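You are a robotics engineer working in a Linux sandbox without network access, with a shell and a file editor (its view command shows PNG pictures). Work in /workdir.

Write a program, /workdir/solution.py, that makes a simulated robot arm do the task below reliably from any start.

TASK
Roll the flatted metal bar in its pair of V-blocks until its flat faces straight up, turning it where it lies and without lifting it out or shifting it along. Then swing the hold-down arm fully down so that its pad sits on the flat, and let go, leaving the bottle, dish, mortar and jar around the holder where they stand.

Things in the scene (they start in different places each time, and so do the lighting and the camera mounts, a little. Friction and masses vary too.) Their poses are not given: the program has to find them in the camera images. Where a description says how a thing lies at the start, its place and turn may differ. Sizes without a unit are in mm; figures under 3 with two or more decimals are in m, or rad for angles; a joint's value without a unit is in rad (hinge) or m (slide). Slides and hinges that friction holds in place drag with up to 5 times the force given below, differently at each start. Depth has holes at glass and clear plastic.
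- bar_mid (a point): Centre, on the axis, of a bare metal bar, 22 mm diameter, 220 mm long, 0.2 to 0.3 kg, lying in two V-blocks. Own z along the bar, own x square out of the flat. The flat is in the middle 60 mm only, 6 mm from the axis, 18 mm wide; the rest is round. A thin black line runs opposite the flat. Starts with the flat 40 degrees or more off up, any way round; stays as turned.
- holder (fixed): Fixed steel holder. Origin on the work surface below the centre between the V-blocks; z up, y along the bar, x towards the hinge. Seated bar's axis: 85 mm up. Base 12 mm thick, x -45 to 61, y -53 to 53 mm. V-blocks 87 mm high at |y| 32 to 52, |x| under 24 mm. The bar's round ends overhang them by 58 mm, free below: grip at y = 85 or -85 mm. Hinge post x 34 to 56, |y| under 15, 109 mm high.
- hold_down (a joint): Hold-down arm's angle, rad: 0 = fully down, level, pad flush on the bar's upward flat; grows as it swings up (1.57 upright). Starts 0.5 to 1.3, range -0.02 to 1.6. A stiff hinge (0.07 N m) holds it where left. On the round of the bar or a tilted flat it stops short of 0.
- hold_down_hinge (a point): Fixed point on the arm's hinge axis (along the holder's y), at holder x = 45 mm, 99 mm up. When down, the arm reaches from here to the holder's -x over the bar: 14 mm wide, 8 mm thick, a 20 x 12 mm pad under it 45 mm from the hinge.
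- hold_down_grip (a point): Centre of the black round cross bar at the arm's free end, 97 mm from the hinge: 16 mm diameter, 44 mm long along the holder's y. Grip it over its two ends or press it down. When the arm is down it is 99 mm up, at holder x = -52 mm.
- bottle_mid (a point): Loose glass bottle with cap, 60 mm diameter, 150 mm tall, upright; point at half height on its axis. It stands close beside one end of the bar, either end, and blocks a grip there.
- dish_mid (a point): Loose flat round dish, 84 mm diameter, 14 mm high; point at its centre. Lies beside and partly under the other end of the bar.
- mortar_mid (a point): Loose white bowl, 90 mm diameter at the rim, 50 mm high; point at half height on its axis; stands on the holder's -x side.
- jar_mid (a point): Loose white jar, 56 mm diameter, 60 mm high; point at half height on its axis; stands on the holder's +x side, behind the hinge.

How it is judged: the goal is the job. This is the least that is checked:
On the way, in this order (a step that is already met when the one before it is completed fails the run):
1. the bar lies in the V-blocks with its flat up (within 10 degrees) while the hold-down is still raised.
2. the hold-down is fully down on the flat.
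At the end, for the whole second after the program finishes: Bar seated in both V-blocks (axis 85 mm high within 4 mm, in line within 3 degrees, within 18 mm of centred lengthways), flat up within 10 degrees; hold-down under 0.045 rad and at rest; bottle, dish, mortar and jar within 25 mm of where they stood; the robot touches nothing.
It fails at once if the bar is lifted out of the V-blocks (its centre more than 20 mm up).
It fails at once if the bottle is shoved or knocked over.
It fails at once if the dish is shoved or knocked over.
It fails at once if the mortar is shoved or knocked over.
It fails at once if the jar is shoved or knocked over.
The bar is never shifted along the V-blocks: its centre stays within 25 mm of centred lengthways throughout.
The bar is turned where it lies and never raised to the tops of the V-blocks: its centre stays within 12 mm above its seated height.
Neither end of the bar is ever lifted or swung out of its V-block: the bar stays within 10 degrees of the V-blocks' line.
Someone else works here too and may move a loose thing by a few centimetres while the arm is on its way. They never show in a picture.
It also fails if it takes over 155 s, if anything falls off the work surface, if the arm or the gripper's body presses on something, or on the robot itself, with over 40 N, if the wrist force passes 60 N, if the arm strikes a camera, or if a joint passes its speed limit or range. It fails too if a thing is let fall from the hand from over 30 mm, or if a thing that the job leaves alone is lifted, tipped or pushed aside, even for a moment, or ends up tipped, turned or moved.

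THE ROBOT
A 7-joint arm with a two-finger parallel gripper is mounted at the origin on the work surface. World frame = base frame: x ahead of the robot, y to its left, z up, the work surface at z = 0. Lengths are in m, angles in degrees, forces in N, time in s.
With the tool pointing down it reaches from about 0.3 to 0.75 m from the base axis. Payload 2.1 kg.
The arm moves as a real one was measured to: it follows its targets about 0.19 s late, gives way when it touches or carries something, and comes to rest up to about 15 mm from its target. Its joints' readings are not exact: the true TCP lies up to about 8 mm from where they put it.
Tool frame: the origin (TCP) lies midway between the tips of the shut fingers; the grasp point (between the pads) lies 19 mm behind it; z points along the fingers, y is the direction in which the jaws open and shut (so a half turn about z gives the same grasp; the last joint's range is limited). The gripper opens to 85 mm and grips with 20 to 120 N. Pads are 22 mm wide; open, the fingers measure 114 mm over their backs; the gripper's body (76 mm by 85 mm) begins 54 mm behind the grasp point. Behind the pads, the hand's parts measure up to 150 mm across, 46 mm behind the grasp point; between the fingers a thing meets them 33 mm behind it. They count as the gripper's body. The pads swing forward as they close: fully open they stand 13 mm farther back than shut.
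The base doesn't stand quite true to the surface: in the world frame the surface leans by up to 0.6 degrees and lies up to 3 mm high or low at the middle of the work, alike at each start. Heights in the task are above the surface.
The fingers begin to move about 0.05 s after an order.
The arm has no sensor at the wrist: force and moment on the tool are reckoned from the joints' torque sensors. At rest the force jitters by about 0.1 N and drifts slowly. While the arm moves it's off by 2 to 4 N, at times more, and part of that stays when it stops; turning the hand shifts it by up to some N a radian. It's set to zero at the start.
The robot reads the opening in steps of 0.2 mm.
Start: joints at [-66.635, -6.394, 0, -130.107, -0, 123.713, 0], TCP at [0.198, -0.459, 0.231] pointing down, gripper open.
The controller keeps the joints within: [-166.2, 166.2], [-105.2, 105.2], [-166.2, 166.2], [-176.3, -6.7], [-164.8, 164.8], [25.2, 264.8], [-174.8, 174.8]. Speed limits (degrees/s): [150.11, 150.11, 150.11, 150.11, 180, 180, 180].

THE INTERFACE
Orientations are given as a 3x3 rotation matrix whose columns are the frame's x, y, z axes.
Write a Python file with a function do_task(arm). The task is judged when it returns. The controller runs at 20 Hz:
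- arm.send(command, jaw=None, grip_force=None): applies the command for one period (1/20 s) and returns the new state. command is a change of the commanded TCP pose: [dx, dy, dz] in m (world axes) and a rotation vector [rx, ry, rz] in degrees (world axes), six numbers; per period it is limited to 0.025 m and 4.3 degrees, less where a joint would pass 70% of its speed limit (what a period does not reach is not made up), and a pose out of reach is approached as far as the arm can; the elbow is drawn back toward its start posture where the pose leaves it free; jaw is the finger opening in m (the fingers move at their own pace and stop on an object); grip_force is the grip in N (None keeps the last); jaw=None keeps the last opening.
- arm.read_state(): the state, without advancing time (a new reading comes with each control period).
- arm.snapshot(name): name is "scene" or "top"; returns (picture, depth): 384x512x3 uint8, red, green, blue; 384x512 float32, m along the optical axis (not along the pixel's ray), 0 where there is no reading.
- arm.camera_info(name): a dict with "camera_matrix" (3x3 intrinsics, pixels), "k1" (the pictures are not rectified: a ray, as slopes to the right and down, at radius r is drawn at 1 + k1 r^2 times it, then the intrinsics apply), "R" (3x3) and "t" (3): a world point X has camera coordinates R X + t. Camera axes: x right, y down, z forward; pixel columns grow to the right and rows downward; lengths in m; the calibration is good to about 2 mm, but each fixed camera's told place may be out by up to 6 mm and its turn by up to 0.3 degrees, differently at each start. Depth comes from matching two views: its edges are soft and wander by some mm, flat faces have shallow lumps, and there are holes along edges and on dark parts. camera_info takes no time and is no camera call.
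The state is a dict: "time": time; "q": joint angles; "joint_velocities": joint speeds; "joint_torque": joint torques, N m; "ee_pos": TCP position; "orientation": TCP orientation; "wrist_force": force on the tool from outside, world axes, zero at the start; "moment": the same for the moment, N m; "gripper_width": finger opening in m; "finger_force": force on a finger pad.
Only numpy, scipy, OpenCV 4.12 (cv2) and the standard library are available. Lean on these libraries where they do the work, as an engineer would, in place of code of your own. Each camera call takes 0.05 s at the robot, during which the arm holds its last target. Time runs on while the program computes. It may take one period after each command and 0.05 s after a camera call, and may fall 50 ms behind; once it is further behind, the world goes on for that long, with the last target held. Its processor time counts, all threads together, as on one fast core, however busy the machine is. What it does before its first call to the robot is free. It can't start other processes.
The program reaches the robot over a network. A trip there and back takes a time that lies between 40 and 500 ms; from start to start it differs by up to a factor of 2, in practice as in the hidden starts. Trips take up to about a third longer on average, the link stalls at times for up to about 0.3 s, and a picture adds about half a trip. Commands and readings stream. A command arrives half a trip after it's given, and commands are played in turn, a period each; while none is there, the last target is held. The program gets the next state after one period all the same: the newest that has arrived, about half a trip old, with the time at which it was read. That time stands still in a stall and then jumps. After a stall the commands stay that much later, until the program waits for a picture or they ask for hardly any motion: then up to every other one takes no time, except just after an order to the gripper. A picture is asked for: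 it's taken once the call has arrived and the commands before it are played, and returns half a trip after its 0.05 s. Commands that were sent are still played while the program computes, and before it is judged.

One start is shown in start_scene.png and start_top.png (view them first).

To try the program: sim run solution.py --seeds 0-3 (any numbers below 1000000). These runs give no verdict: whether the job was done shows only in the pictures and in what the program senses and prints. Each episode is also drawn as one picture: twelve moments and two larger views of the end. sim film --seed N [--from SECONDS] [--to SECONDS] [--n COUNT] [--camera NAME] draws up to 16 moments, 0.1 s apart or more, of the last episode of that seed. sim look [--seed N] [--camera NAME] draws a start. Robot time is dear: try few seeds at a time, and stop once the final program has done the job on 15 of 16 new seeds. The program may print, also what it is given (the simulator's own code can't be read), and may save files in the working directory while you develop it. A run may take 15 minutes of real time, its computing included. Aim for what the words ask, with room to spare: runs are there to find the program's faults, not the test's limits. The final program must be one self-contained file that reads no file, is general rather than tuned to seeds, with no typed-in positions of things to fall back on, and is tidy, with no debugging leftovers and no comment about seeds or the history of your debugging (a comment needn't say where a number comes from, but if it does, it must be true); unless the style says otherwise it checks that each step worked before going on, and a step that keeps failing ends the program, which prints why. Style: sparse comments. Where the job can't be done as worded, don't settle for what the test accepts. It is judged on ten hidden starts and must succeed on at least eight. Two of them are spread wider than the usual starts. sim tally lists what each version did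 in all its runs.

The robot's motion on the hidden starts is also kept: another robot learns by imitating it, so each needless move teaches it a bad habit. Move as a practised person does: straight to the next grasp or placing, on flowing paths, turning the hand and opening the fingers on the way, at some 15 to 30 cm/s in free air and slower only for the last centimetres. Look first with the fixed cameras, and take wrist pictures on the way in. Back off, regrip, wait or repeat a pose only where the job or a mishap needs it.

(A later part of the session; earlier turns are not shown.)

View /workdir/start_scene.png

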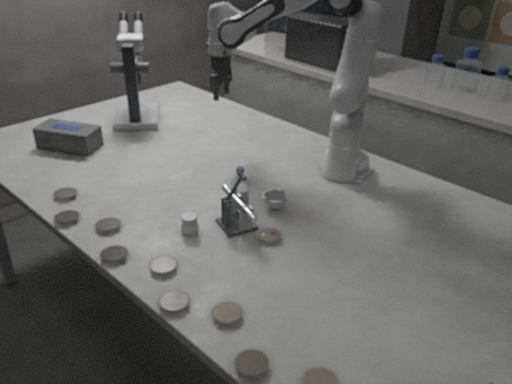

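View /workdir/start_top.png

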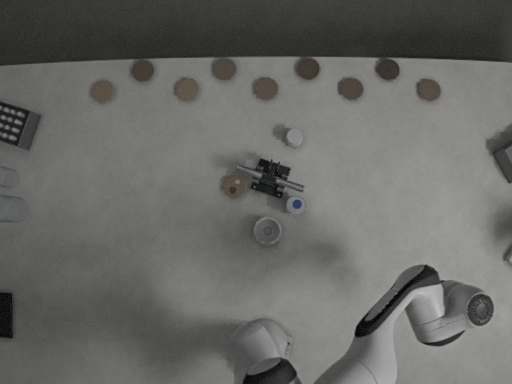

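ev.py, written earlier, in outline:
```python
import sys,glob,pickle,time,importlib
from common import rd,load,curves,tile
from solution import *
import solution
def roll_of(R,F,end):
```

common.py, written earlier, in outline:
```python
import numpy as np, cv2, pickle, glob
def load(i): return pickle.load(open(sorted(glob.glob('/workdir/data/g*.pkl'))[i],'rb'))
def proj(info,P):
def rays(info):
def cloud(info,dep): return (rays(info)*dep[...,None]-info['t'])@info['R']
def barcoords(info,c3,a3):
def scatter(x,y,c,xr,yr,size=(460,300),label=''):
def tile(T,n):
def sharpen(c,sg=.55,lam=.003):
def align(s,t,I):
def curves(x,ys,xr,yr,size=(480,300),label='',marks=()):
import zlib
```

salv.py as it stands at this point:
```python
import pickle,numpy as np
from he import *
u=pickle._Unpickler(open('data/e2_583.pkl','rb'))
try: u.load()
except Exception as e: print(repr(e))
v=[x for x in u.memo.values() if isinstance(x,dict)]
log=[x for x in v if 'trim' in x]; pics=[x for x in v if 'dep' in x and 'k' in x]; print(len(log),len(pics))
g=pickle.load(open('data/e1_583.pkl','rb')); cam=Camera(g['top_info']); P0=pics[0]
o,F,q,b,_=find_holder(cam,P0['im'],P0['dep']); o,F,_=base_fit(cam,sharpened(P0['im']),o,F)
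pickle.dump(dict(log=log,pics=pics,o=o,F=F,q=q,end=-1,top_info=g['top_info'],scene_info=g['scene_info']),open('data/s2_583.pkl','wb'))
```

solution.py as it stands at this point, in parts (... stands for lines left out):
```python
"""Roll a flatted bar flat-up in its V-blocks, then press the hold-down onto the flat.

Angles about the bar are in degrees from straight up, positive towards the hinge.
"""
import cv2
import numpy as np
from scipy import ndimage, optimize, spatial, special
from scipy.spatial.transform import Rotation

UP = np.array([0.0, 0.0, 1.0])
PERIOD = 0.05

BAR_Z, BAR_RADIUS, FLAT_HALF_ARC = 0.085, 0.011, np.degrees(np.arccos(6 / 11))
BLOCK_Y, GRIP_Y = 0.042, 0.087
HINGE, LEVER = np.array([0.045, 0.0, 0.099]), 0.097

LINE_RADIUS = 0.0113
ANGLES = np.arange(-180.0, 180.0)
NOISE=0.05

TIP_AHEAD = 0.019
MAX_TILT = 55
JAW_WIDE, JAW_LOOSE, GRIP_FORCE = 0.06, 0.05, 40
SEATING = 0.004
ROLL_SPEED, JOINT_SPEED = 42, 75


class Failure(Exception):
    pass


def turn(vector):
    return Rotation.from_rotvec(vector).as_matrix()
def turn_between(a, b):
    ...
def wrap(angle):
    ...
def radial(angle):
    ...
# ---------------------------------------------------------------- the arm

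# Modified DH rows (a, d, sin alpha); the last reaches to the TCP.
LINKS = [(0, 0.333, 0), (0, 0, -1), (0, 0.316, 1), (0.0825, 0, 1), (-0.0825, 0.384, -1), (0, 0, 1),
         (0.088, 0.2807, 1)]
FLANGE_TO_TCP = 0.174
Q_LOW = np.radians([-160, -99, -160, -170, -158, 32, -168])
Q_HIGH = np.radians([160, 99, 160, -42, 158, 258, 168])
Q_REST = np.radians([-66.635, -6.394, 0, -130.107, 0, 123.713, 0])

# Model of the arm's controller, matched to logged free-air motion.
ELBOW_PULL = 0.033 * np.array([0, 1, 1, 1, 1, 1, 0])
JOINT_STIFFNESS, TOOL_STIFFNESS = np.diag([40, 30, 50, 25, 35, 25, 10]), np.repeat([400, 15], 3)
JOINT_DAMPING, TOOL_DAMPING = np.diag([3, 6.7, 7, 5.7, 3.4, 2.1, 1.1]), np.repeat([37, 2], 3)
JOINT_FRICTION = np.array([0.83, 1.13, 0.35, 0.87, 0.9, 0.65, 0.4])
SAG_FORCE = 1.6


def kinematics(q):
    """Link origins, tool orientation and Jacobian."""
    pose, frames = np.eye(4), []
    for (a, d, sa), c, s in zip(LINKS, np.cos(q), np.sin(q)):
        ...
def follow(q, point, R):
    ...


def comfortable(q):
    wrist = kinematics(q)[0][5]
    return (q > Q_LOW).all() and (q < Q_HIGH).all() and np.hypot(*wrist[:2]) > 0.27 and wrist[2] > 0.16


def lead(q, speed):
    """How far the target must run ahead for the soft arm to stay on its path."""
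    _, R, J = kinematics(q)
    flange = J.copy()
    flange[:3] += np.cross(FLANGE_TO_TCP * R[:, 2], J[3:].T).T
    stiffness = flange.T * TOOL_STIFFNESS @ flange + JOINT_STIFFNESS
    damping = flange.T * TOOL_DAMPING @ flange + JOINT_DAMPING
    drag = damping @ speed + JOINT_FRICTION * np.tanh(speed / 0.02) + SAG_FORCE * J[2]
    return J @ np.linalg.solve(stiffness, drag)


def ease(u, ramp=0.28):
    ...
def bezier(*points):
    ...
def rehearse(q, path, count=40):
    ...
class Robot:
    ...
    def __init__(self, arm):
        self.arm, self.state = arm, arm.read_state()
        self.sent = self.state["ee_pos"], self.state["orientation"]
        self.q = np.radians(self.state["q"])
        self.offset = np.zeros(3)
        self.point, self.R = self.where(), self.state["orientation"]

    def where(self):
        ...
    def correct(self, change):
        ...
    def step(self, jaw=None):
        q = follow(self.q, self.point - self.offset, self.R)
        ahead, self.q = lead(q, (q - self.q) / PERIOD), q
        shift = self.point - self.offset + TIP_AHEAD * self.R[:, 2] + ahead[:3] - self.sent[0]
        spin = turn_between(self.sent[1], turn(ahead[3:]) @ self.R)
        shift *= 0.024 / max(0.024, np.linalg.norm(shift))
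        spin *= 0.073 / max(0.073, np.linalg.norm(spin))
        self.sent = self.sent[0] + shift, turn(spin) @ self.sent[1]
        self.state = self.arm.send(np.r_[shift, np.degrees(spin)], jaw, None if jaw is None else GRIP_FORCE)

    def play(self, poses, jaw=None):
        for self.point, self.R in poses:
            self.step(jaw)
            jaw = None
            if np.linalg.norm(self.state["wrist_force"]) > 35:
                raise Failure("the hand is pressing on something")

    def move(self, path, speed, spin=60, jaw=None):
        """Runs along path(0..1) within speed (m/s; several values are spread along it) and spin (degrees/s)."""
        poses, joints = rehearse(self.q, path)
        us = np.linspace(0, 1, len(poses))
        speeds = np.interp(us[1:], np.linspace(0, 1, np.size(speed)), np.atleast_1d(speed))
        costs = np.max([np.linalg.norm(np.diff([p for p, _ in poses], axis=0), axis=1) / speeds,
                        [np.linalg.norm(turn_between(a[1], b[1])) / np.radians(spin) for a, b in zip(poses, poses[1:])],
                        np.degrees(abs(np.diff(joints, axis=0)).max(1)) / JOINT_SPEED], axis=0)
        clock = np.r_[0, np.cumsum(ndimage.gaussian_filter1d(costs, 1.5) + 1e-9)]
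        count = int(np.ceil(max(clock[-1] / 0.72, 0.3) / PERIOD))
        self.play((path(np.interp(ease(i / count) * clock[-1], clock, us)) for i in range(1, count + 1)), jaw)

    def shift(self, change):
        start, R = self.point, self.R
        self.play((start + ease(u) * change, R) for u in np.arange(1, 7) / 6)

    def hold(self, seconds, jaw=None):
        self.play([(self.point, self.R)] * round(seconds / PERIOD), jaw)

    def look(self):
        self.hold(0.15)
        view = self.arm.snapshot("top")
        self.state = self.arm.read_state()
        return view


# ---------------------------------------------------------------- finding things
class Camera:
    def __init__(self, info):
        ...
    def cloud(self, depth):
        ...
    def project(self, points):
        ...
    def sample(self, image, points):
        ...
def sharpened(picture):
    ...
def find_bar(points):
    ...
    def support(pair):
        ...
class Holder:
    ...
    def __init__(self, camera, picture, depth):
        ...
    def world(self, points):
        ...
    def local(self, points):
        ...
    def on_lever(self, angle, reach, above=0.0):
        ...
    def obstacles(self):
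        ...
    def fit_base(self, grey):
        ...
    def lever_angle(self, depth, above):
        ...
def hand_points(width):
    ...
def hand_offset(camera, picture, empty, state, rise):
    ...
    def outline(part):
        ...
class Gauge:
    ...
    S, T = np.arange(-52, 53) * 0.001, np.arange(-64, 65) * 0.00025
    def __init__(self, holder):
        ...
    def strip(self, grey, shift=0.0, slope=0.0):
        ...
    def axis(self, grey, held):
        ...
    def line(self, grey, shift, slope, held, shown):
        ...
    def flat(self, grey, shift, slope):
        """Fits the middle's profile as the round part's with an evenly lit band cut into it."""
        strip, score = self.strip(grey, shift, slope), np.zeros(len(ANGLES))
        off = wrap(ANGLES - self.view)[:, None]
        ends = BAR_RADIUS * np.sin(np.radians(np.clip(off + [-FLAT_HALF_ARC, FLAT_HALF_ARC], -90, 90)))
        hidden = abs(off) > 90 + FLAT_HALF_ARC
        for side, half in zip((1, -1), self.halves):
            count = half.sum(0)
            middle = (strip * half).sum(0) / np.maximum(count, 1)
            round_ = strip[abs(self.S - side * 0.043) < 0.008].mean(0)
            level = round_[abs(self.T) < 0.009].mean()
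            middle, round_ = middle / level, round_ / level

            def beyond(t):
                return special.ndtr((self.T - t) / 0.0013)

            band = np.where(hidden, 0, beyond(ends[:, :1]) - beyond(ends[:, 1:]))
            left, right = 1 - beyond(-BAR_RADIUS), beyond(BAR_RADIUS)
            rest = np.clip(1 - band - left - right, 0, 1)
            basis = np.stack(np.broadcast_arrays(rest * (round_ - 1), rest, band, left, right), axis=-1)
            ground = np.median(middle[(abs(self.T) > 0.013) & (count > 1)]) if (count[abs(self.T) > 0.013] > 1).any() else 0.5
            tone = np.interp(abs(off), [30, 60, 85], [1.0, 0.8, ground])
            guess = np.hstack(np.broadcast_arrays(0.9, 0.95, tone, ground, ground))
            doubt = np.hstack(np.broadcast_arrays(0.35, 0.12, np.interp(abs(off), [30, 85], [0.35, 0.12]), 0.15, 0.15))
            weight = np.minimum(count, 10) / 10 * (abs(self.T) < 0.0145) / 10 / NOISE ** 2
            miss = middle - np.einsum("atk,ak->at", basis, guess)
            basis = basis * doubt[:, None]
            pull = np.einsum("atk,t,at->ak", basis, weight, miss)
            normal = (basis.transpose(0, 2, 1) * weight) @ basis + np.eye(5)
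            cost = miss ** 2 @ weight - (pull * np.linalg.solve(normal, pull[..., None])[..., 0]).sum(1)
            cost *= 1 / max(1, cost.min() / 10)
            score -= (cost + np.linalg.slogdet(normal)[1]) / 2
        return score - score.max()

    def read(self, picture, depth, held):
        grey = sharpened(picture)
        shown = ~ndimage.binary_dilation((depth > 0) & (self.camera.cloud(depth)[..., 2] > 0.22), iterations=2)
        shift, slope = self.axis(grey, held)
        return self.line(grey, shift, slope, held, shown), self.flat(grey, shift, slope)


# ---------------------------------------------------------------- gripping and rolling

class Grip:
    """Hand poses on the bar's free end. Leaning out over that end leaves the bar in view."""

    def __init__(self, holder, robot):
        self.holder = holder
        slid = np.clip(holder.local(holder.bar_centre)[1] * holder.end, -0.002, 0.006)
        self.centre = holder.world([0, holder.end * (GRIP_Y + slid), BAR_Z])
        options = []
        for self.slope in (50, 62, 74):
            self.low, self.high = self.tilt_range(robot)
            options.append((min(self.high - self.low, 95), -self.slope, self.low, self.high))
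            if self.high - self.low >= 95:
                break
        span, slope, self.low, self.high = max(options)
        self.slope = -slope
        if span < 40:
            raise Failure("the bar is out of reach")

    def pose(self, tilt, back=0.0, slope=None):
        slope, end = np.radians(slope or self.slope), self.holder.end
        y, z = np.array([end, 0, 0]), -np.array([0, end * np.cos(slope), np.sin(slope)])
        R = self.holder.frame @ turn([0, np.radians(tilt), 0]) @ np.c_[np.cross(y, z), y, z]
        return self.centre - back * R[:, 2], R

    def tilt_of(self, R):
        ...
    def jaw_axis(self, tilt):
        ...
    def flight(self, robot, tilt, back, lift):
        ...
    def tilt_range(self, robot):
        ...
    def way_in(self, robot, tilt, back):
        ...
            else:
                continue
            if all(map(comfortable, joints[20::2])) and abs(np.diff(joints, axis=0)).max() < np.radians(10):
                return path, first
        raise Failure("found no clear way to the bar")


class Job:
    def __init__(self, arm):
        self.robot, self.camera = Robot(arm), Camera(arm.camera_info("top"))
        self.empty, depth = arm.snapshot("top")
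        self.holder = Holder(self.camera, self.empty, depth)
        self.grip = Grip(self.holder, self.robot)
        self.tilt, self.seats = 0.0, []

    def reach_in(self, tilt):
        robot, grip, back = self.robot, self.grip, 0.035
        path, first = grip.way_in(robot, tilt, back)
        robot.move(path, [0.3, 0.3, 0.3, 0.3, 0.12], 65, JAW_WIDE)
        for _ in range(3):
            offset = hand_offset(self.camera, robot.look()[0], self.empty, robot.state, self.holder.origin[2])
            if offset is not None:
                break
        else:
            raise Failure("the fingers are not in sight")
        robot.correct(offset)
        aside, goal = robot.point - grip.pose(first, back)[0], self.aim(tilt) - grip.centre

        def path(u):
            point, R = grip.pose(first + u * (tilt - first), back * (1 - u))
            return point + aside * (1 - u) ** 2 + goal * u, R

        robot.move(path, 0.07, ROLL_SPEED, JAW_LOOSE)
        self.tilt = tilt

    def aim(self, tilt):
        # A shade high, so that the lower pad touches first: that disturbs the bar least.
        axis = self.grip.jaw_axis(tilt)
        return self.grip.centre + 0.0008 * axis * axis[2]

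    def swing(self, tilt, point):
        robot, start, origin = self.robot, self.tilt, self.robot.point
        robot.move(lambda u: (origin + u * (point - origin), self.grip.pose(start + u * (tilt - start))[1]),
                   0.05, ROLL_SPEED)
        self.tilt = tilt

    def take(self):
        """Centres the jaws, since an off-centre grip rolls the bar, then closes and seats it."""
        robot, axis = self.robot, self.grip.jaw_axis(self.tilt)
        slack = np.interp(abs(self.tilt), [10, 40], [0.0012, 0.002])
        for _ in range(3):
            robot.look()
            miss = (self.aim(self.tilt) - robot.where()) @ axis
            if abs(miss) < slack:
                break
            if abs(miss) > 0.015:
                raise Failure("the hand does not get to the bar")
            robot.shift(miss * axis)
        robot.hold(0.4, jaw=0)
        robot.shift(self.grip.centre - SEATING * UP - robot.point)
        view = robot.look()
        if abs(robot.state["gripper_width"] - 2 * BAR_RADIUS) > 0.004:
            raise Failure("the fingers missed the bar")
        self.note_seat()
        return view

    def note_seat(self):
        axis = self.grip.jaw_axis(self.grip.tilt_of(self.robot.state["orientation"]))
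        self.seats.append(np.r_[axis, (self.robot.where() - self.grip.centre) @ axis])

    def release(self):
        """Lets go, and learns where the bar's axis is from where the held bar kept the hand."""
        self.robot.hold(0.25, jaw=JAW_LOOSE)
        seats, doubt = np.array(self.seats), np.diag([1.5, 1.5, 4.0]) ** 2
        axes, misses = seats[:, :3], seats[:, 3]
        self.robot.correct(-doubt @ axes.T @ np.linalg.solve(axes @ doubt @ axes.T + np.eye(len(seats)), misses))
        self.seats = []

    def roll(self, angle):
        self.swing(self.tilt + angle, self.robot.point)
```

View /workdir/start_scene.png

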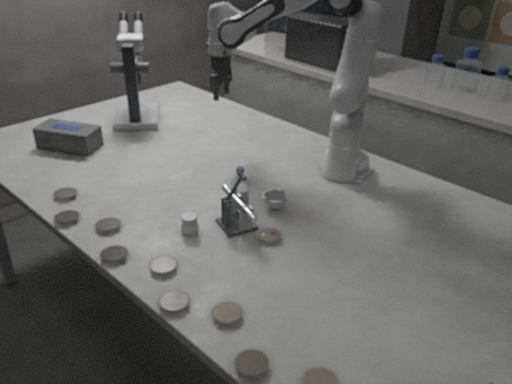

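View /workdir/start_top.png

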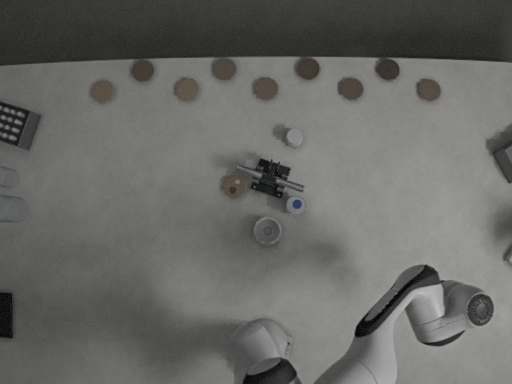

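```bash
cd /workdir && cp solution.py sol_v0.py && python - <<'E'
s=open('solution.py').read()
def rep(a,b):
    global s
    assert s.count(a)==1,(s.count(a),a); s=s.replace(a,b)
rep("from scipy import ndimage,","from scipy import interpolate, ndimage,")
rep("NOISE=0.05\n","PROFILE_NOISE = 0.05\n")
rep("/ NOISE ** 2","/ PROFILE_NOISE ** 2")
rep("160, -42, 158","160, -48, 158")
rep("np.diag([3, 6.7, 7, 5.7, 3.4, 2.1, 1.1])","np.diag([6, 7.2, 4.5, 6, 3.5, 2.3, 1.2])")
rep("[0.83, 1.13, 0.35, 0.87, 0.9, 0.65, 0.4]","[0.6, 1.1, 0.37, 0.85, 0.87, 0.6, 0.39]")
rep("SAG_FORCE = 1.6","SAG_FORCE, MOVING_MASS = 1.4, 6.5")
rep("def lead(q, speed):","def lead(q, speed, gain):")
rep("    return J @ np.linalg.solve(stiffness, drag)","    return J @ np.linalg.solve(stiffness, drag + MOVING_MASS * flange[:3].T @ flange[:3] @ gain)")
rep("        self.offset = np.zeros(3)\n","        self.offset, self.speed, self.gain = np.zeros(3), np.zeros(7), np.zeros(7)\n")
rep("""        ahead, self.q = lead(q, (q - self.q) / PERIOD), q
""","""        speed = (q - self.q) / PERIOD
        self.gain = (self.gain + (speed - self.speed) / PERIOD) / 2
        self.q, self.speed, ahead = q, speed, lead(q, speed, self.gain)
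""")
rep("""    def play(self, poses, jaw=None):
        for self.point, self.R in poses:
            self.step(jaw)
            jaw = None
""","""    def play(self, poses, jaw=None, jaw_step=0):
        for i, (self.point, self.R) in enumerate(poses):
            self.step(jaw if i == jaw_step else None)
""")
rep("def move(self, path, speed, spin=60, jaw=None):","def move(self, path, speed, spin=60, jaw=None, jaw_at=0.0):")
rep("""        self.play((path(np.interp(ease(i / count) * clock[-1], clock, us)) for i in range(1, count + 1)), jaw)
""","""        us = interpolate.PchipInterpolator(clock / clock[-1], us)([ease(i / count) for i in range(1, count + 1)])
        self.play(map(path, us), jaw, np.searchsorted(us, jaw_at))
""")
rep("""    def shift(self, change):
        start, R = self.point, self.R
        self.play((start + ease(u) * change, R) for u in np.arange(1, 7) / 6)
""","""    def shift(self, change):
        start, R = self.point, self.R
        self.play((start + ease(u, 0.5) * change, R) for u in np.arange(1, 9) / 8)

    def nudge(self, change):
        \"\"\"A small move from where friction has stopped the arm.\"\"\"
        self.point = self.point - change
        self.q = follow(self.q, self.point - self.offset, self.R)
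        self.shift(change)
""")
i=s.index("# ---------------------------------------------------------------- gripping and rolling")
s=s[:i]+'''class Belief:
    """Probability of each angle of the flat. The line fixes it; the flat's own look is only a rough guide."""

    def __init__(self):
        self.p, self.line_seen = special.expit((abs(ANGLES) - 35) / 2), False

    def turn(self, angle, doubt):
        moved = np.interp(ANGLES - angle, ANGLES, self.p, period=360)
        self.p = ndimage.gaussian_filter1d(moved, doubt, mode="wrap") + 1e-6

    def weigh(self, line, flat=None):
        self.p = self.p * ndimage.gaussian_filter1d(np.exp(line), 1.5, mode="wrap")
        if flat is not None:
            rough = ndimage.gaussian_filter1d(np.exp(flat / 2), 12, mode="wrap")
            self.p *= rough / rough.max() + 0.1
        self.p /= self.p.sum()
        self.line_seen |= line[abs(wrap(ANGLES - self.best()[0])) < 5].max() > 2

    def best(self):
        """The likeliest angle, and whether it can be relied on."""
        peak = ANGLES[ndimage.gaussian_filter1d(self.p, 4, mode="wrap").argmax()]
        off = wrap(ANGLES - peak)
        near = self.p * (abs(off) <= 12)
        return wrap(peak + near @ off / near.sum()), self.line_seen and near.sum() > 0.93

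    def chance_of_line(self, roll, view):
        return self.p @ np.interp(abs(wrap(ANGLES + roll + 180 - view)), [18, 40], [1, 0])


'''+s[i:]
i=s.index("class Job:")
s=s[:i]+'''class Job:
    def __init__(self, arm):
        self.robot, self.camera = Robot(arm), Camera(arm.camera_info("top"))
        self.empty, depth = arm.snapshot("top")
        self.holder = Holder(self.camera, self.empty, depth)
        self.grip, self.gauge, self.belief = Grip(self.holder, self.robot), Gauge(self.holder), Belief()
        self.belief.weigh(*self.gauge.read(self.empty, depth, False))
        self.held, self.tilt, self.seats = False, None, []

    def turn_flat_up(self):
        while self.robot.state["time"] < 125:
            angle, sure = self.belief.best()
            if sure and abs(angle) < 3:
                return self.release()
            want = self.roll_home(angle) if sure else self.roll_to_see()
            count, way = self.regrips(want), np.sign(want)
            if self.held and count < self.grip.strokes(want):
                share = max(abs(want) / (count + 1), abs(want) - count * self.grip.span)
                self.roll(way * min(share, self.room(way)))
            else:
                self.regrip(self.grip.start_for(want, sure))
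        raise Failure("could not make out which way the flat faces" if not self.belief.best()[1] else "out of time")

    def room(self, way):
        return (self.grip.high - self.tilt if way > 0 else self.tilt - self.grip.low) + 2 if self.held else 0

    def regrips(self, roll):
        return self.grip.strokes(max(abs(roll) - self.room(roll), 0))

    def roll_home(self, angle):
        return min(-angle, np.sign(angle) * 360 - angle, key=lambda roll: abs(roll) + 60 * self.regrips(roll))

    def roll_to_see(self):
        """The roll that best brings the line into view for its effort."""
        return max(np.r_[-180:-15:5, 20:185:5], key=lambda roll: self.belief.chance_of_line(roll, self.gauge.view)
                   * np.exp(-abs(roll) / 300 - 0.3 * self.regrips(roll)))

    def regrip(self, tilt):
        if self.held:
            self.release()
            self.swing(tilt, self.aim(tilt))
        else:
            self.reach_in(tilt)
        view, sure = self.take(), self.belief.best()[1]
        self.belief.turn(0, 2 if self.belief.turned else 4)
        if sure:
            self.belief.weigh(self.gauge.read(*view, True)[0])

    def reach_in(self, tilt):
        robot, grip, back = self.robot, self.grip, 0.035
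        flight, first = grip.way_in(robot, tilt, back)
        robot.move(flight, [0.3, 0.3, 0.3, 0.3, 0.12], 65, JAW_WIDE)
        for _ in range(3):
            offset = hand_offset(self.camera, robot.look()[0], self.empty, robot.state, self.holder.origin[2])
            if offset is not None:
                break
        else:
            raise Failure("the fingers are not in sight")
        robot.correct(offset)
        robot.rest_at(robot.where())
        aside, goal = robot.point - grip.pose(first, back)[0], self.aim(tilt) - grip.centre

        def path(u):
            point, R = grip.pose(first + u * (tilt - first), back * (1 - u))
            return point + aside * (1 - u) ** 2 + goal * u, R

        robot.move(path, 0.07, ROLL_SPEED, JAW_LOOSE)
        self.tilt = tilt

    def aim(self, tilt):
        # A shade high, so that the lower pad touches first: that disturbs the bar least.
        axis = self.grip.jaw_axis(tilt)
        return self.grip.centre + 0.0008 * axis * axis[2]

    def swing(self, tilt, point):
        robot, start, origin = self.robot, self.tilt, self.robot.point
        robot.move(lambda u: (origin + u * (point - origin), self.grip.pose(start + u * (tilt - start))[1]),
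                   0.05, ROLL_SPEED)
        self.tilt = tilt

    def take(self):
        """Centres the jaws, since an off-centre grip rolls the bar, then closes and seats it."""
        robot, axis = self.robot, self.grip.jaw_axis(self.tilt)
        slack = np.interp(abs(self.tilt), [10, 40], [0.0012, 0.0022])
        for _ in range(3):
            robot.look()
            miss = (self.aim(self.tilt) - robot.where()) @ axis
            if abs(miss) < slack:
                break
            if abs(miss) > 0.015:
                raise Failure("the hand does not get to the bar")
            robot.rest_at(robot.point + axis * ((robot.where() - robot.point) @ axis))
            robot.shift(miss * axis)
        robot.hold(0.4, jaw=0)
        robot.shift(self.grip.centre - SEATING * UP - robot.point)
        view = robot.look()
        self.note_seat()
        self.held = True
        return view

    def note_seat(self):
        if abs(self.robot.state["gripper_width"] - 2 * BAR_RADIUS) > 0.004:
            raise Failure("the bar is not between the fingers")
        self.true_tilt = self.grip.tilt_of(self.robot.state["orientation"])
        axis = self.grip.jaw_axis(self.true_tilt)
        self.seats.append(np.r_[axis, (self.robot.where() - self.grip.centre) @ axis])

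    def roll(self, angle):
        before = self.true_tilt
        self.swing(self.tilt + angle, self.robot.point)
        view = self.robot.look()
        self.note_seat()
        if abs(self.true_tilt - self.tilt) > 15:
            raise Failure("the bar does not turn")
        self.belief.turn(ROLL_RATIO * (self.true_tilt - before), 1)
        self.belief.weigh(*self.gauge.read(*view, True))

    def release(self):
        """Lets go, and learns where the bar's axis is from where the held bar kept the hand."""
        self.robot.hold(0.25, jaw=JAW_LOOSE)
        seats, doubt = np.array(self.seats), np.diag([1.5, 1.5, 4.0]) ** 2
        axes, misses = seats[:, :3], seats[:, 3]
        self.robot.correct(-doubt @ axes.T @ np.linalg.solve(axes @ doubt @ axes.T + np.eye(len(seats)), misses))
        self.held, self.seats = False, []

    def fingertips_on(self, angle):
        """The grasp point at which the shut, upright fingers' edge meets the hold-down's back."""
        return self.holder.world(self.holder.on_lever(angle, PUSH_REACH, LEVER_HALF) + [0.0075, 0, TIP_AHEAD])

    def path_to_clamp(self):
        """Off the bar, round behind the hold-down and down along its arc."""
        start, R0, R1 = self.robot.point, self.robot.R, self.grip.pose(0, slope=90)[1]
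        first, spin = self.holder.lever + 0.25, turn_between(R0, R1)
        behind, normal = self.fingertips_on(first), self.holder.frame @ radial(np.degrees(first))
        aside = self.holder.world([0, 0.07 * self.holder.end, 0]) - self.holder.origin
        curve = bezier(start, start - 0.09 * R0[:, 2], behind + 0.03 * normal + aside, behind + 0.035 * normal, behind)

        def path(u):
            if u > 0.6:
                return self.fingertips_on(first * (1 - u) / 0.4), R1
            return curve(u / 0.6), turn(spin * ease(np.clip(u / 0.5, 0, 1), 0.4)) @ R0

        return path

    def clamp(self):
        robot, down = self.robot, self.fingertips_on(0)
        robot.move(self.path_to_clamp(), [0.15, 0.25, 0.2, 0.1, 0.08, 0.06], jaw=0, jaw_at=0.2)
        for depth in (0.025, 0.04):
            robot.shift(down - depth * UP - robot.point)
            robot.look()
            gap = (robot.where() - down)[2]
            if gap < 0.004:
                break
        start, R = robot.point, robot.R
        robot.move(lambda u: (start + u * (down + 0.06 * UP - start), R), 0.15)
        robot.look()
        if not -0.008 < gap < 0.004:
            raise Failure(f"the hold-down stopped {1000 * gap:.0f} mm from its seat")


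def do_task(arm):
    job = None
    try:
        job = Job(arm)
        job.turn_flat_up()
        job.clamp()
    except Failure as reason:
        print("Stopped:", reason)
        if job and job.held:
            job.robot.step(JAW_LOOSE)
'''
rep("""    def nudge(self, change):
        \"\"\"A small move from where friction has stopped the arm.\"\"\"
        self.point = self.point - change
        self.q = follow(self.q, self.point - self.offset, self.R)
        self.shift(change)
""","""    def rest_at(self, point):
        \"\"\"Lets the next move start from where friction has stopped the arm.\"\"\"
        self.point, self.q = point, follow(self.q, point - self.offset, self.R)
""")
rep("""        if self.held:
            self.release()
            self.swing""","""        first = not self.held
        if self.held:
            self.release()
            self.swing""")
rep("2 if self.belief.turned else 4","4 if first else 2")
rep("HINGE, LEVER = np.array([0.045, 0.0, 0.099]), 0.097","HINGE, LEVER, LEVER_HALF = np.array([0.045, 0.0, 0.099]), 0.097, 0.004")
rep("ROLL_SPEED, JOINT_SPEED = 42, 75","ROLL_SPEED, JOINT_SPEED = 42, 75\nROLL_RATIO = 1.02\nPUSH_REACH = 0.08")
rep("""        self.slope = -slope
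""","""        self.slope, self.span = -slope, self.high - self.low - 6
""")
rep("""    def pose(self, tilt, back=0.0""","""    def strokes(self, roll):
        return int(np.ceil(abs(roll) / self.span))

    def start_for(self, roll, exact):
        \"\"\"Closing on the bar rolls it least at a steep tilt; a roll to look leaves room to roll back.\"\"\"
        way, size = np.sign(roll), abs(roll) / self.strokes(roll)
        middle = way * (min(size / 2 - 35, 0) if exact else max(40 - size / 2, 0))
        return np.clip(middle, self.low + size / 2 + 3, self.high - size / 2 - 3) - way * size / 2

    def pose(self, tilt, back=0.0""")
open('solution.py','w').write(s)
E
cat tp.py; cat > b1.py <<'E'
from ev import *
for f,h,G,out in runs(list(range(12))):
    _,_,l,fl,p=out[0]; b=Belief(); b.weigh(l,fl); r=max(np.r_[-180:-15:5,20:185:5],key=lambda r:b.chance_of_line(r,G.view)*np.exp(-abs(r)/300-.3*np.ceil(abs(r)/104)))
    print(f,'lever %.2f view %.0f'%(h.lever,G.view),'line %d %.1f'%(ANGLES[l.argmax()],l.max()),'flat',ANGLES[fl.argmax()],b.best(),'probe',r,'%.2f'%b.chance_of_line(r,G.view))
E
python b1.py
```

```text
from solution import *; import time
np.set_printoptions(suppress=True,linewidth=200,precision=2)
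class R(Robot):
    def __init__(s): s.q=Q_REST; s.R=kinematics(Q_REST)[1]; s.point=kinematics(Q_REST)[0][-1]+[0,0,.019]
    def play(s,P,jaw=None): s.P=list(P)
r=R()
for x in (.4,.46,.54,.64):
 for y in (-.22,0,.22):
  for yaw in (-32,32):
   for end in (1,-1):
    h=Holder.__new__(Holder); h.origin=h.bar_centre=np.array([x,y,0]); h.frame=turn(UP*np.radians(yaw)); h.end=end; t=time.process_time(); h.lever=1.2; h.bottle=np.array([-.052,-end*.104,.15])
    try: g=Grip(h,r)
    except Failure as e: print(x,y,yaw,end,e); continue
    t=time.process_time()-t; out=''
    for tilt in (g.low,g.high):
        t1=time.process_time()
        try: path,first=g.way_in(r,tilt,.035)
        except Failure as e: out+=' | NOWAY'; continue
        t1=time.process_time()-t1; r.move(path,[.3,.3,.3,.3,.12],65); P=r.P; q=r.q;v=0
        for p,Rm in P: q2=follow(q,p,Rm); v=max(v,abs(q2-q).max()*20*57.3); q=q2
        out+=' | first %3d T%.1f v%3.0f zmax %.2f cpu %.2f'%(first,len(P)/20,v,max(p[2] for p,_ in P),t1)
    print(x,'%5.2f %3d %2d'%(y,yaw,end),g.slope,g.low,g.high,'%.2f'%t,out)
0 lever 1.05 view -4 line -134 0.0 flat 9.0 (np.float64(47.41008262539955), np.False_) probe 100 0.32
1 lever 1.28 view -10 line -141 0.0 flat 41.0 (np.float64(44.90246598439191), np.False_) probe 100 0.46
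2 lever 0.58 view -7 line -138 0.0 flat 85.0 (np.float64(84.93199386544364), np.False_) probe 85 0.69
3 lever 1.08 view -6 line -137 0.0 flat -78.0 (np.float64(-78.06154842742727), np.False_) probe -100 0.53
4 lever 0.68 view -9 line 174 9.9 flat 71.0 (np.float64(173.93674570717474), np.True_) probe -20 0.98
5 lever 0.51 view -8 line -138 0.0 flat 103.0 (np.float64(103.11581186600017), np.False_) probe 70 0.53
6 lever 0.88 view -5 line -136 0.0 flat -93.0 (np.float64(-94.10014522376044), np.False_) probe -85 0.68
7 lever 0.93 view -3 line -133 0.0 flat -34.0 (np.float64(-43.093476696705125), np.False_) probe -125 0.46
8 lever 0.85 view -3 line -133 0.0 flat -60.0 (np.float64(-61.097278300436244), np.False_) probe -100 0.53
9 lever 0.58 view -8 line -139 0.0 flat 109.0 (np.float64(110.94477594706882), np.False_) probe 65 0.56
10 lever 1.05 view -6 line 139 7.0 flat -180.0 (np.float64(139.3658377881867), np.True_) probe 20 0.99
11 lever 0.60 view -9 line -176 7.5 flat 53.0 (np.float64(-175.95051463773902), np.True_) probe -20 0.93
```

```bash
cd /workdir && cat > b2.py <<'E'
from ev import *
T=[]
for i in range(12):
    g=load(i); cam=Camera(g['top_info']); h=Holder(cam,*g['top'][0]); c=Camera(g['scene_info']); im=g['scene'][0][0]
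    eye=h.local(c.origin)-BAR_Z*UP; view=np.degrees(np.arctan2(eye[0],eye[2]))
    if i==0: print(g.keys(),c.K,eye,len(g['scene']))
    S=np.arange(-130,130,.5)*1e-3; Tt=np.arange(-28,28,.4)*1e-3
    P=h.world(Tt[:,None,None]*radial(view+90)+S[None,:,None]*[0,1,0]+BAR_Z*UP)
    gr=sharpened(im); st=c.sample(gr,P); o=cv2.cvtColor(np.clip(st*130/np.median(st),0,255).astype(np.uint8),cv2.COLOR_GRAY2BGR)
    cv2.putText(o,'%d view %.0f obl %.0f'%(i,view,np.degrees(np.arcsin(eye[1]/np.linalg.norm(eye)))),(3,14),0,.5,(0,255,255)); T.append(o)
cv2.imwrite('z.png',tile(T,3))
E
python b2.py
```

View /workdir/z.png

```text
dict_keys(['state', 'top_info', 'top', 'scene_info', 'scene']) [[516.83748888   0.         250.58957601]
 [  0.         516.83748888 190.49459006]
 [  0.           0.           1.        ]] [0.47863991 1.31223136 0.88707923] 4
```

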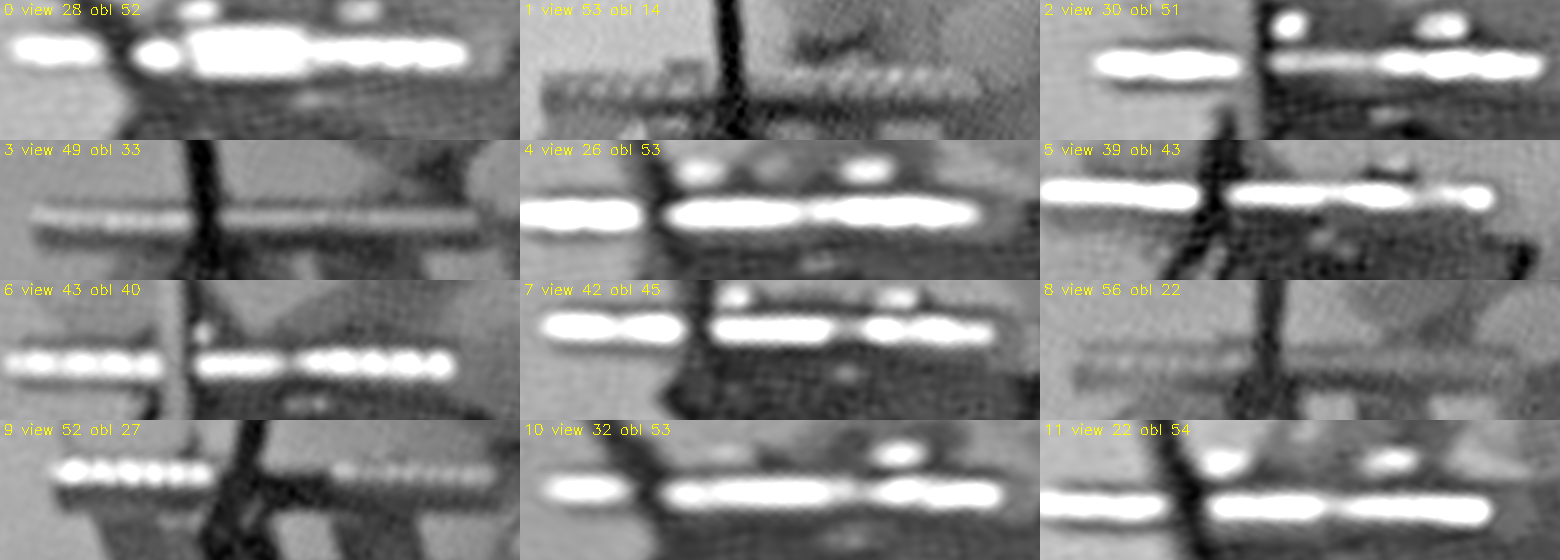

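```bash
cd /workdir && cat > full.py <<'E'
_dt=do_task
def _wrap(cls,name,f):
    o=getattr(cls,name)
    def w(s,*a,**k):
        r=o(s,*a,**k); f(s,r,*a); return r
    setattr(cls,name,w)
def T(): return '%5.1f'%ROB[0].state['time']
def _w(s,r,line,flat=None):
    a,su=s.best(); print(T(),'   look line %d (%.1f) flat %s -> %.1f %s'%(ANGLES[line.argmax()],line.max(),None if flat is None else ANGLES[flat.argmax()],a,'SURE' if su else ''))
    EXTRA.setdefault('bel',[]).append((len(PICS)-1,line,flat,s.p,a))
_wrap(Belief,'weigh',_w)
_wrap(Job,'roll',lambda s,r,a:print(T(),'rolled %.0f to tilt %.0f (%.1f)'%(a,s.tilt,s.true_tilt)))
_wrap(Job,'take',lambda s,r:print(T(),'took at %.0f'%s.tilt,'seat %.1f'%(s.seats[-1][3]*1e3),'looks',sum(p['tag']=='take' for p in PICS),'offset',(s.robot.offset*1e3).round(1)))
_wrap(Grip,'__init__',lambda s,r,h,ro:print('origin',h.origin.round(3),'yaw %.0f'%np.degrees(np.arctan2(h.frame[1,0],h.frame[0,0])),'end',h.end,'lever %.2f'%h.lever,'window',s.slope,s.low,s.high))
def do_task(arm):
    try: _dt(Spy(arm))
    finally:
        h=HOL[0]
        for p in PICS:
            if p['tag']=='clamp': print('clamp tip',((h.local(p['c'])-[0,0,.019])*1e3).round(1),'F',(p['st']['wrist_force']@h.frame).round(1))
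        print(T(),'maxF %.1f'%max([np.linalg.norm(l['wrist_force']) for l in LOG]+[0])); save(arm,'f')
E
cat solution.py hx.py full.py > exp.py; time sim run exp.py --seeds 2-4
```

```text
seed 2: ran (37.18 s, 0.38 s of it while the program computed)
  peaks (forces smoothed over 0.04 s; joint_speed as a share of its limit): {'wrist_N': 27.67, 'joint_speed': 0.47}
  printed:
    origin [0.577 0.033 0.005] yaw -21 end 1.0 lever 0.58 window 74 -55 30
      0.0    look line -138 (0.0) flat 85.0 -> 84.9 
      9.6 took at -48 seat 0.6 looks 2 offset [4.4 0.8 4.9]
     13.3    look line 168 (12.4) flat 73.0 -> 166.8 SURE
     13.3 rolled 80 to tilt 32 (32.7)
     17.3    look line -138 (0.0) flat 79.0 -> 76.6 SURE
     17.3 rolled -88 to tilt -56 (-56.1)
     24.6 took at 27 seat 0.6 looks 5 offset [3.7 1.1 5.6]
     24.6    look line -138 (0.0) flat None -> 76.6 SURE
     28.2    look line -138 (0.0) flat 17.0 -> -1.4 SURE
     28.2 rolled -77 to tilt -50 (-50.0)
    clamp tip [-23.8   3.  105.5] F [-9.7 -1.5 18.2]
    clamp tip [-26.5  -0.7 164.5] F [-1.8  1.3  0.9]
     35.4 maxF 20.7
    f_577_533
seed 3: ran (39.47 s, 0.35 s of it while the program computed)
  peaks (forces smoothed over 0.04 s; joint_speed as a share of its limit): {'wrist_N': 28.86, 'joint_speed': 0.5}
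  printed:
    origin [0.547 0.031 0.005] yaw 4 end -1.0 lever 1.08 window 50 -55 50
      0.0    look line -137 (0.0) flat -78.0 -> -78.1 
      8.3 took at 47 seat 1.3 looks 2 offset [ 1.7 -7.9  4.9]
     12.5    look line -137 (0.0) flat 94.0 -> 120.4 
     12.5 rolled -100 to tilt -53 (-53.4)
     15.8    look line 172 (7.6) flat -39.0 -> 172.8 SURE
     15.8 rolled 70 to tilt 17 (17.2)
     19.2    look line -137 (0.0) flat 97.0 -> 96.4 SURE
     19.2 rolled -74 to tilt -57 (-57.7)
     25.5 took at 47 seat 1.2 looks 4 offset [-0.2 -8.   5.3]
     25.5    look line -137 (0.0) flat None -> 96.4 SURE
     29.7    look line -137 (0.0) flat 11.0 -> -1.5 SURE
     29.7 rolled -96 to tilt -49 (-49.8)
    clamp tip [-20.5  -2.6 105.6] F [-4.9 -1.5 17.4]
    clamp tip [-26.3  -2.4 164.1] F [ 1.6 -1.2 -0.6]
     37.7 maxF 18.2
    f_547_531
seed 4: ran (29.92 s, 0.28 s of it while the program computed)
  peaks (forces smoothed over 0.04 s; joint_speed as a share of its limit): {'wrist_N': 29.06, 'joint_speed': 0.44}
  printed:
    origin [ 0.584 -0.064 -0.001] yaw -22 end -1.0 lever 0.68 window 50 -55 55
      0.0    look line 174 (9.9) flat 71.0 -> 173.9 SURE
      7.5 took at 43 seat 0.5 looks 2 offset [-9.2 -3.2 -1.3]
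      7.5    look line 173 (12.5) flat None -> 173.3 SURE
     11.4    look line -139 (0.0) flat 85.0 -> 84.4 SURE
     11.4 rolled -87 to tilt -43 (-43.6)
     17.0 took at 42 seat 0.2 looks 4 offset [-9.5 -3.1 -1.1]
     17.0    look line -139 (0.0) flat None -> 84.4 SURE
     20.8    look line -139 (0.0) flat 1.0 -> -2.2 SURE
     20.8 rolled -84 to tilt -42 (-42.7)
    clamp tip [-21.1  -0.8 105.4] F [-4.4  2.7 17.3]
    clamp tip [-28.2  -2.1 164. ] F [-0.7  2.9  0.3]
     28.3 maxF 18.1
    f_584_436
seed 2 drawn, picture: /workdir/pics/film_28_2.png
seed 3 drawn, picture: /workdir/pics/film_28_3.png
seed 4 drawn, picture: /workdir/pics/film_28_4.png
3 run

real	0m41.248s
user	0m0.028s
sys	0m0.012s
```

View /workdir/pics/film_28_3.png

```bash
cd /workdir && cat > c1.py <<'E'
from common import *; import sys
np.set_printoptions(suppress=True,linewidth=200,precision=1)
d=rd(sys.argv[1]); o,F=d['o'],d['F']; L=[l for l in d['log'] if l['tag']==sys.argv[2]]
for l in L[::int(sys.argv[3])]:
    print('%.2f'%l['time'],((l['ref']-o)@F-[0,0,.019])*1e3,((l['c']-o)@F-[0,0,.019])*1e3,l['wrist_force']@F,'%.0f'%(l['gripper_width']*1e3), np.degrees(np.arcsin((l['orientation'][:,2]@F)[:2])))
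E
python c1.py data/f_547_531.z clamp 3
```

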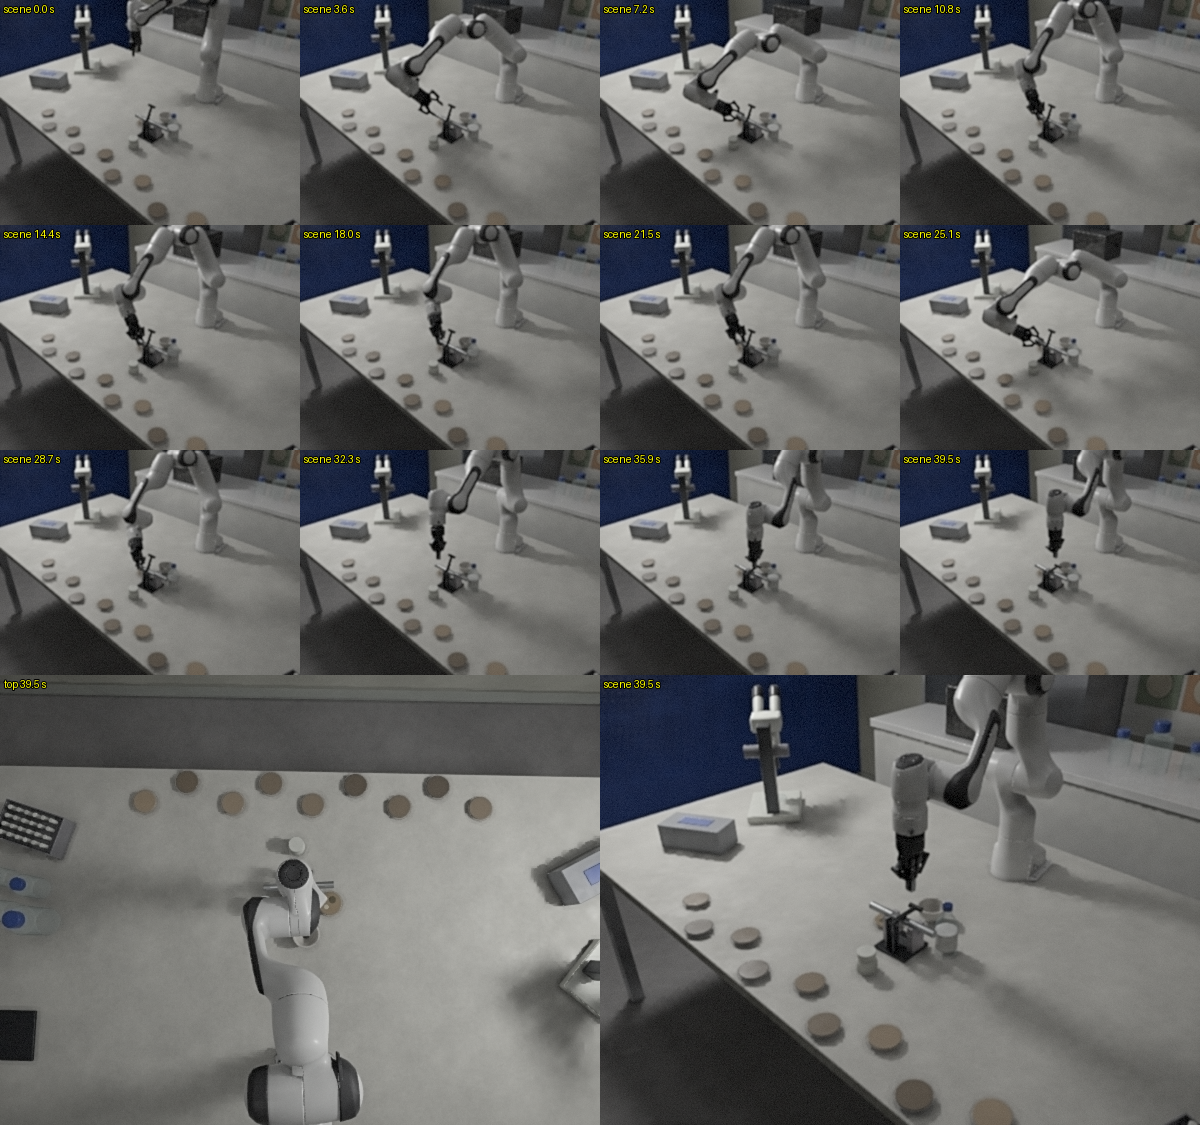

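```text
29.98 [ -0.8 -87.7  62.5] [  1.6 -88.2  64.9] [-0.6 -0.7  1.2] 21 [35.7 40.2]
30.11 [ -1.2 -88.1  62.8] [  1.6 -88.2  64.9] [-0.5 -0.8  1.3] 21 [35.7 40.2]
30.27 [ -3.  -90.1  64.5] [  1.6 -88.2  64.8] [-0.6 -0.3 -0.1] 29 [35.7 40.2]
30.43 [ -6.5 -94.3  68.4] [  1.2 -88.5  63.7] [ 0.1 -0.9 -0. ] 50 [35.7 40.1]
30.57 [ -10.8 -100.1   75.8] [  0.8 -88.4  62.5] [-0.4 -0.9 -0.3] 50 [35.6 40.1]
30.72 [ -13.  -105.4   88.1] [  0.2 -88.8  62.2] [-0.  -0.3 -0.2] 50 [35.5 40.1]
30.88 [  -9.8 -106.2  103.5] [ -2.4 -91.4  64.1] [ 0.3 -0.3 -0.3] 50 [35.6 40. ]
31.02 [  -3.3 -102.7  116.6] [ -6.7 -96.6  68.9] [ 0.   0.1 -1.1] 50 [35.8 39.9]
31.18 [  3.8 -97.5 127. ] [ -11.  -103.6   77.2] [ 0.6 -1.6 -1.6] 50 [35.7 39.7]
31.32 [ 10.6 -91.6 135.4] [ -12.4 -109.2   90.2] [-0.7 -1.9 -2.4] 50 [35.3 38.9]
31.48 [ 16.9 -85.5 142.5] [  -8.3 -109.8  105.8] [-1.2 -1.5 -2.5] 50 [33.5 36.2]
31.61 [ 22.9 -79.  148.8] [  -1.1 -103.4  118.9] [-1.5 -2.7 -0.6] 50 [30.9 32.4]
31.77 [ 28.8 -72.1 154.6] [  6.5 -93.4 130.5] [-0.9 -2.9 -0.4] 50 [27.5 27.5]
31.92 [ 34.7 -64.2 160.3] [ 10.7 -87.7 136.4] [-0.2 -1.2 -2.5] 30 [24.7 23.9]
32.08 [ 41.  -54.7 166.1] [ 16.2 -83.5 142.2] [-0.8 -0.9 -2.3] 7 [21.8 20.5]
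32.22 [ 48.  -41.5 172.6] [ 22.8 -78.4 148.3] [-1.6 -1.5 -2.1] 0 [19.3 17.6]
32.38 [ 53.7 -20.8 179.1] [ 30.2 -69.2 156.3] [-1.9 -3.1 -1.8] 0 [16.2 14.5]
32.52 [ 47.3  -2.9 179.9] [ 37.1 -59.5 162.7] [-2.3 -3.1 -2. ] 0 [12.7 11.3]
32.67 [ 32.8   0.  176.6] [ 43.8 -48.3 168.6] [-1.4 -2.9 -1.3] 0 [8.5 7.7]
32.83 [ 19.2  -0.  171.8] [ 51.1 -33.5 175.4] [-0.1 -3.2 -1.3] 0 [3.6 3.5]
32.98 [  7.6  -0.  165.3] [ 58.6 -10.9 181. ] [ 2.5 -0.4  0. ] 0 [-0.5  0.2]
33.12 [ -2.2   0.  157.5] [ 50.7   6.1 176.2] [1.1 1.6 0.5] 0 [-1.2 -0.2]
33.27 [-10.2   0.  148.8] [ 33.   -0.2 171. ] [ 1.6 -0.1 -2. ] 0 [-1.1 -0.5]
33.43 [-16.6   0.  139.6] [ 21.   -3.3 170.1] [ 5.  -3.3 -2.3] -0 [-0.2 -0.4]
33.58 [-21.2  -0.  130.4] [ 15.3  -3.1 167.4] [ 4.1 -3.1  0.1] -0 [ 0.7 -0.5]
33.73 [-24.2  -0.  122.1] [  7.   -3.1 161.5] [ 4.  -1.   0.5] -0 [ 0.9 -0.5]
33.85 [-25.9  -0.  115.2] [  0.5  -3.1 155.5] [ 3.5 -1.   1.8] -0 [ 0.9 -0.6]
34.03 [-26.8  -0.  110. ] [ -8.2  -3.  144.5] [ 1.7 -1.1  1.9] -0 [ 0.7 -0.7]
34.17 [-27.3  -0.  106.3] [-13.1  -2.9 135.9] [ 2.6 -0.9  3.2] -0 [ 0.6 -0.7]
34.33 [-27.4   0.  104.2] [-16.5  -2.9 127.4] [ 2.  -0.9  3. ] -0 [ 0.5 -0.6]
34.48 [-27.5  -0.  103.2] [-18.5  -2.9 120.3] [ 1.4 -0.   2.5] -0 [ 0.4 -0.6]
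34.63 [-27.5  -0.  103. ] [-19.6  -2.8 114.8] [ 1.6 -1.1  2. ] -0 [ 0.3 -0.6]
34.76 [-27.5   0.  100.7] [-20.   -2.8 112. ] [ 1.2 -1.1  2.5] -0 [ 0.2 -0.6]
34.92 [-27.4   0.1  84.6] [-20.2  -2.8 110.2] [ 1.6 -1.2  2.4] -0 [ 0.1 -0.6]
35.05 [-27.4   0.1  78. ] [-20.2  -2.8 110.1] [ 1.6 -1.2  2.3] -0 [ 0.1 -0.6]
35.23 [-27.4   0.1  78. ] [-20.2  -2.8 110. ] [ 1.8 -1.2  2.5] -0 [ 0.1 -0.7]
36.16 [-27.4   0.1  84.5] [-20.5  -2.6 105.6] [-4.9 -1.5 17.5] -0 [ 0.3 -0.8]
36.29 [-27.5  -0.  105.7] [-20.5  -2.6 105.5] [-5.  -1.5 17.4] -0 [ 0.3 -0.8]
36.47 [-27.6  -0.1 127.9] [-20.5  -2.6 105.6] [-5.  -1.5 17.4] -0 [ 0.3 -0.8]
36.61 [-27.7  -0.3 150. ] [-20.5  -2.6 105.6] [-4.5 -1.3 16.1] -0 [ 0.3 -0.8]
36.77 [-27.7  -0.3 162.7] [-20.8  -2.5 107.2] [ 0.6 -1.9 -2. ] 0 [ 0.3 -0.6]
36.91 [-27.7  -0.3 163. ] [-22.1  -2.2 115.6] [-0.4 -1.6 -2.6] 0 [-0.  -0.4]
```

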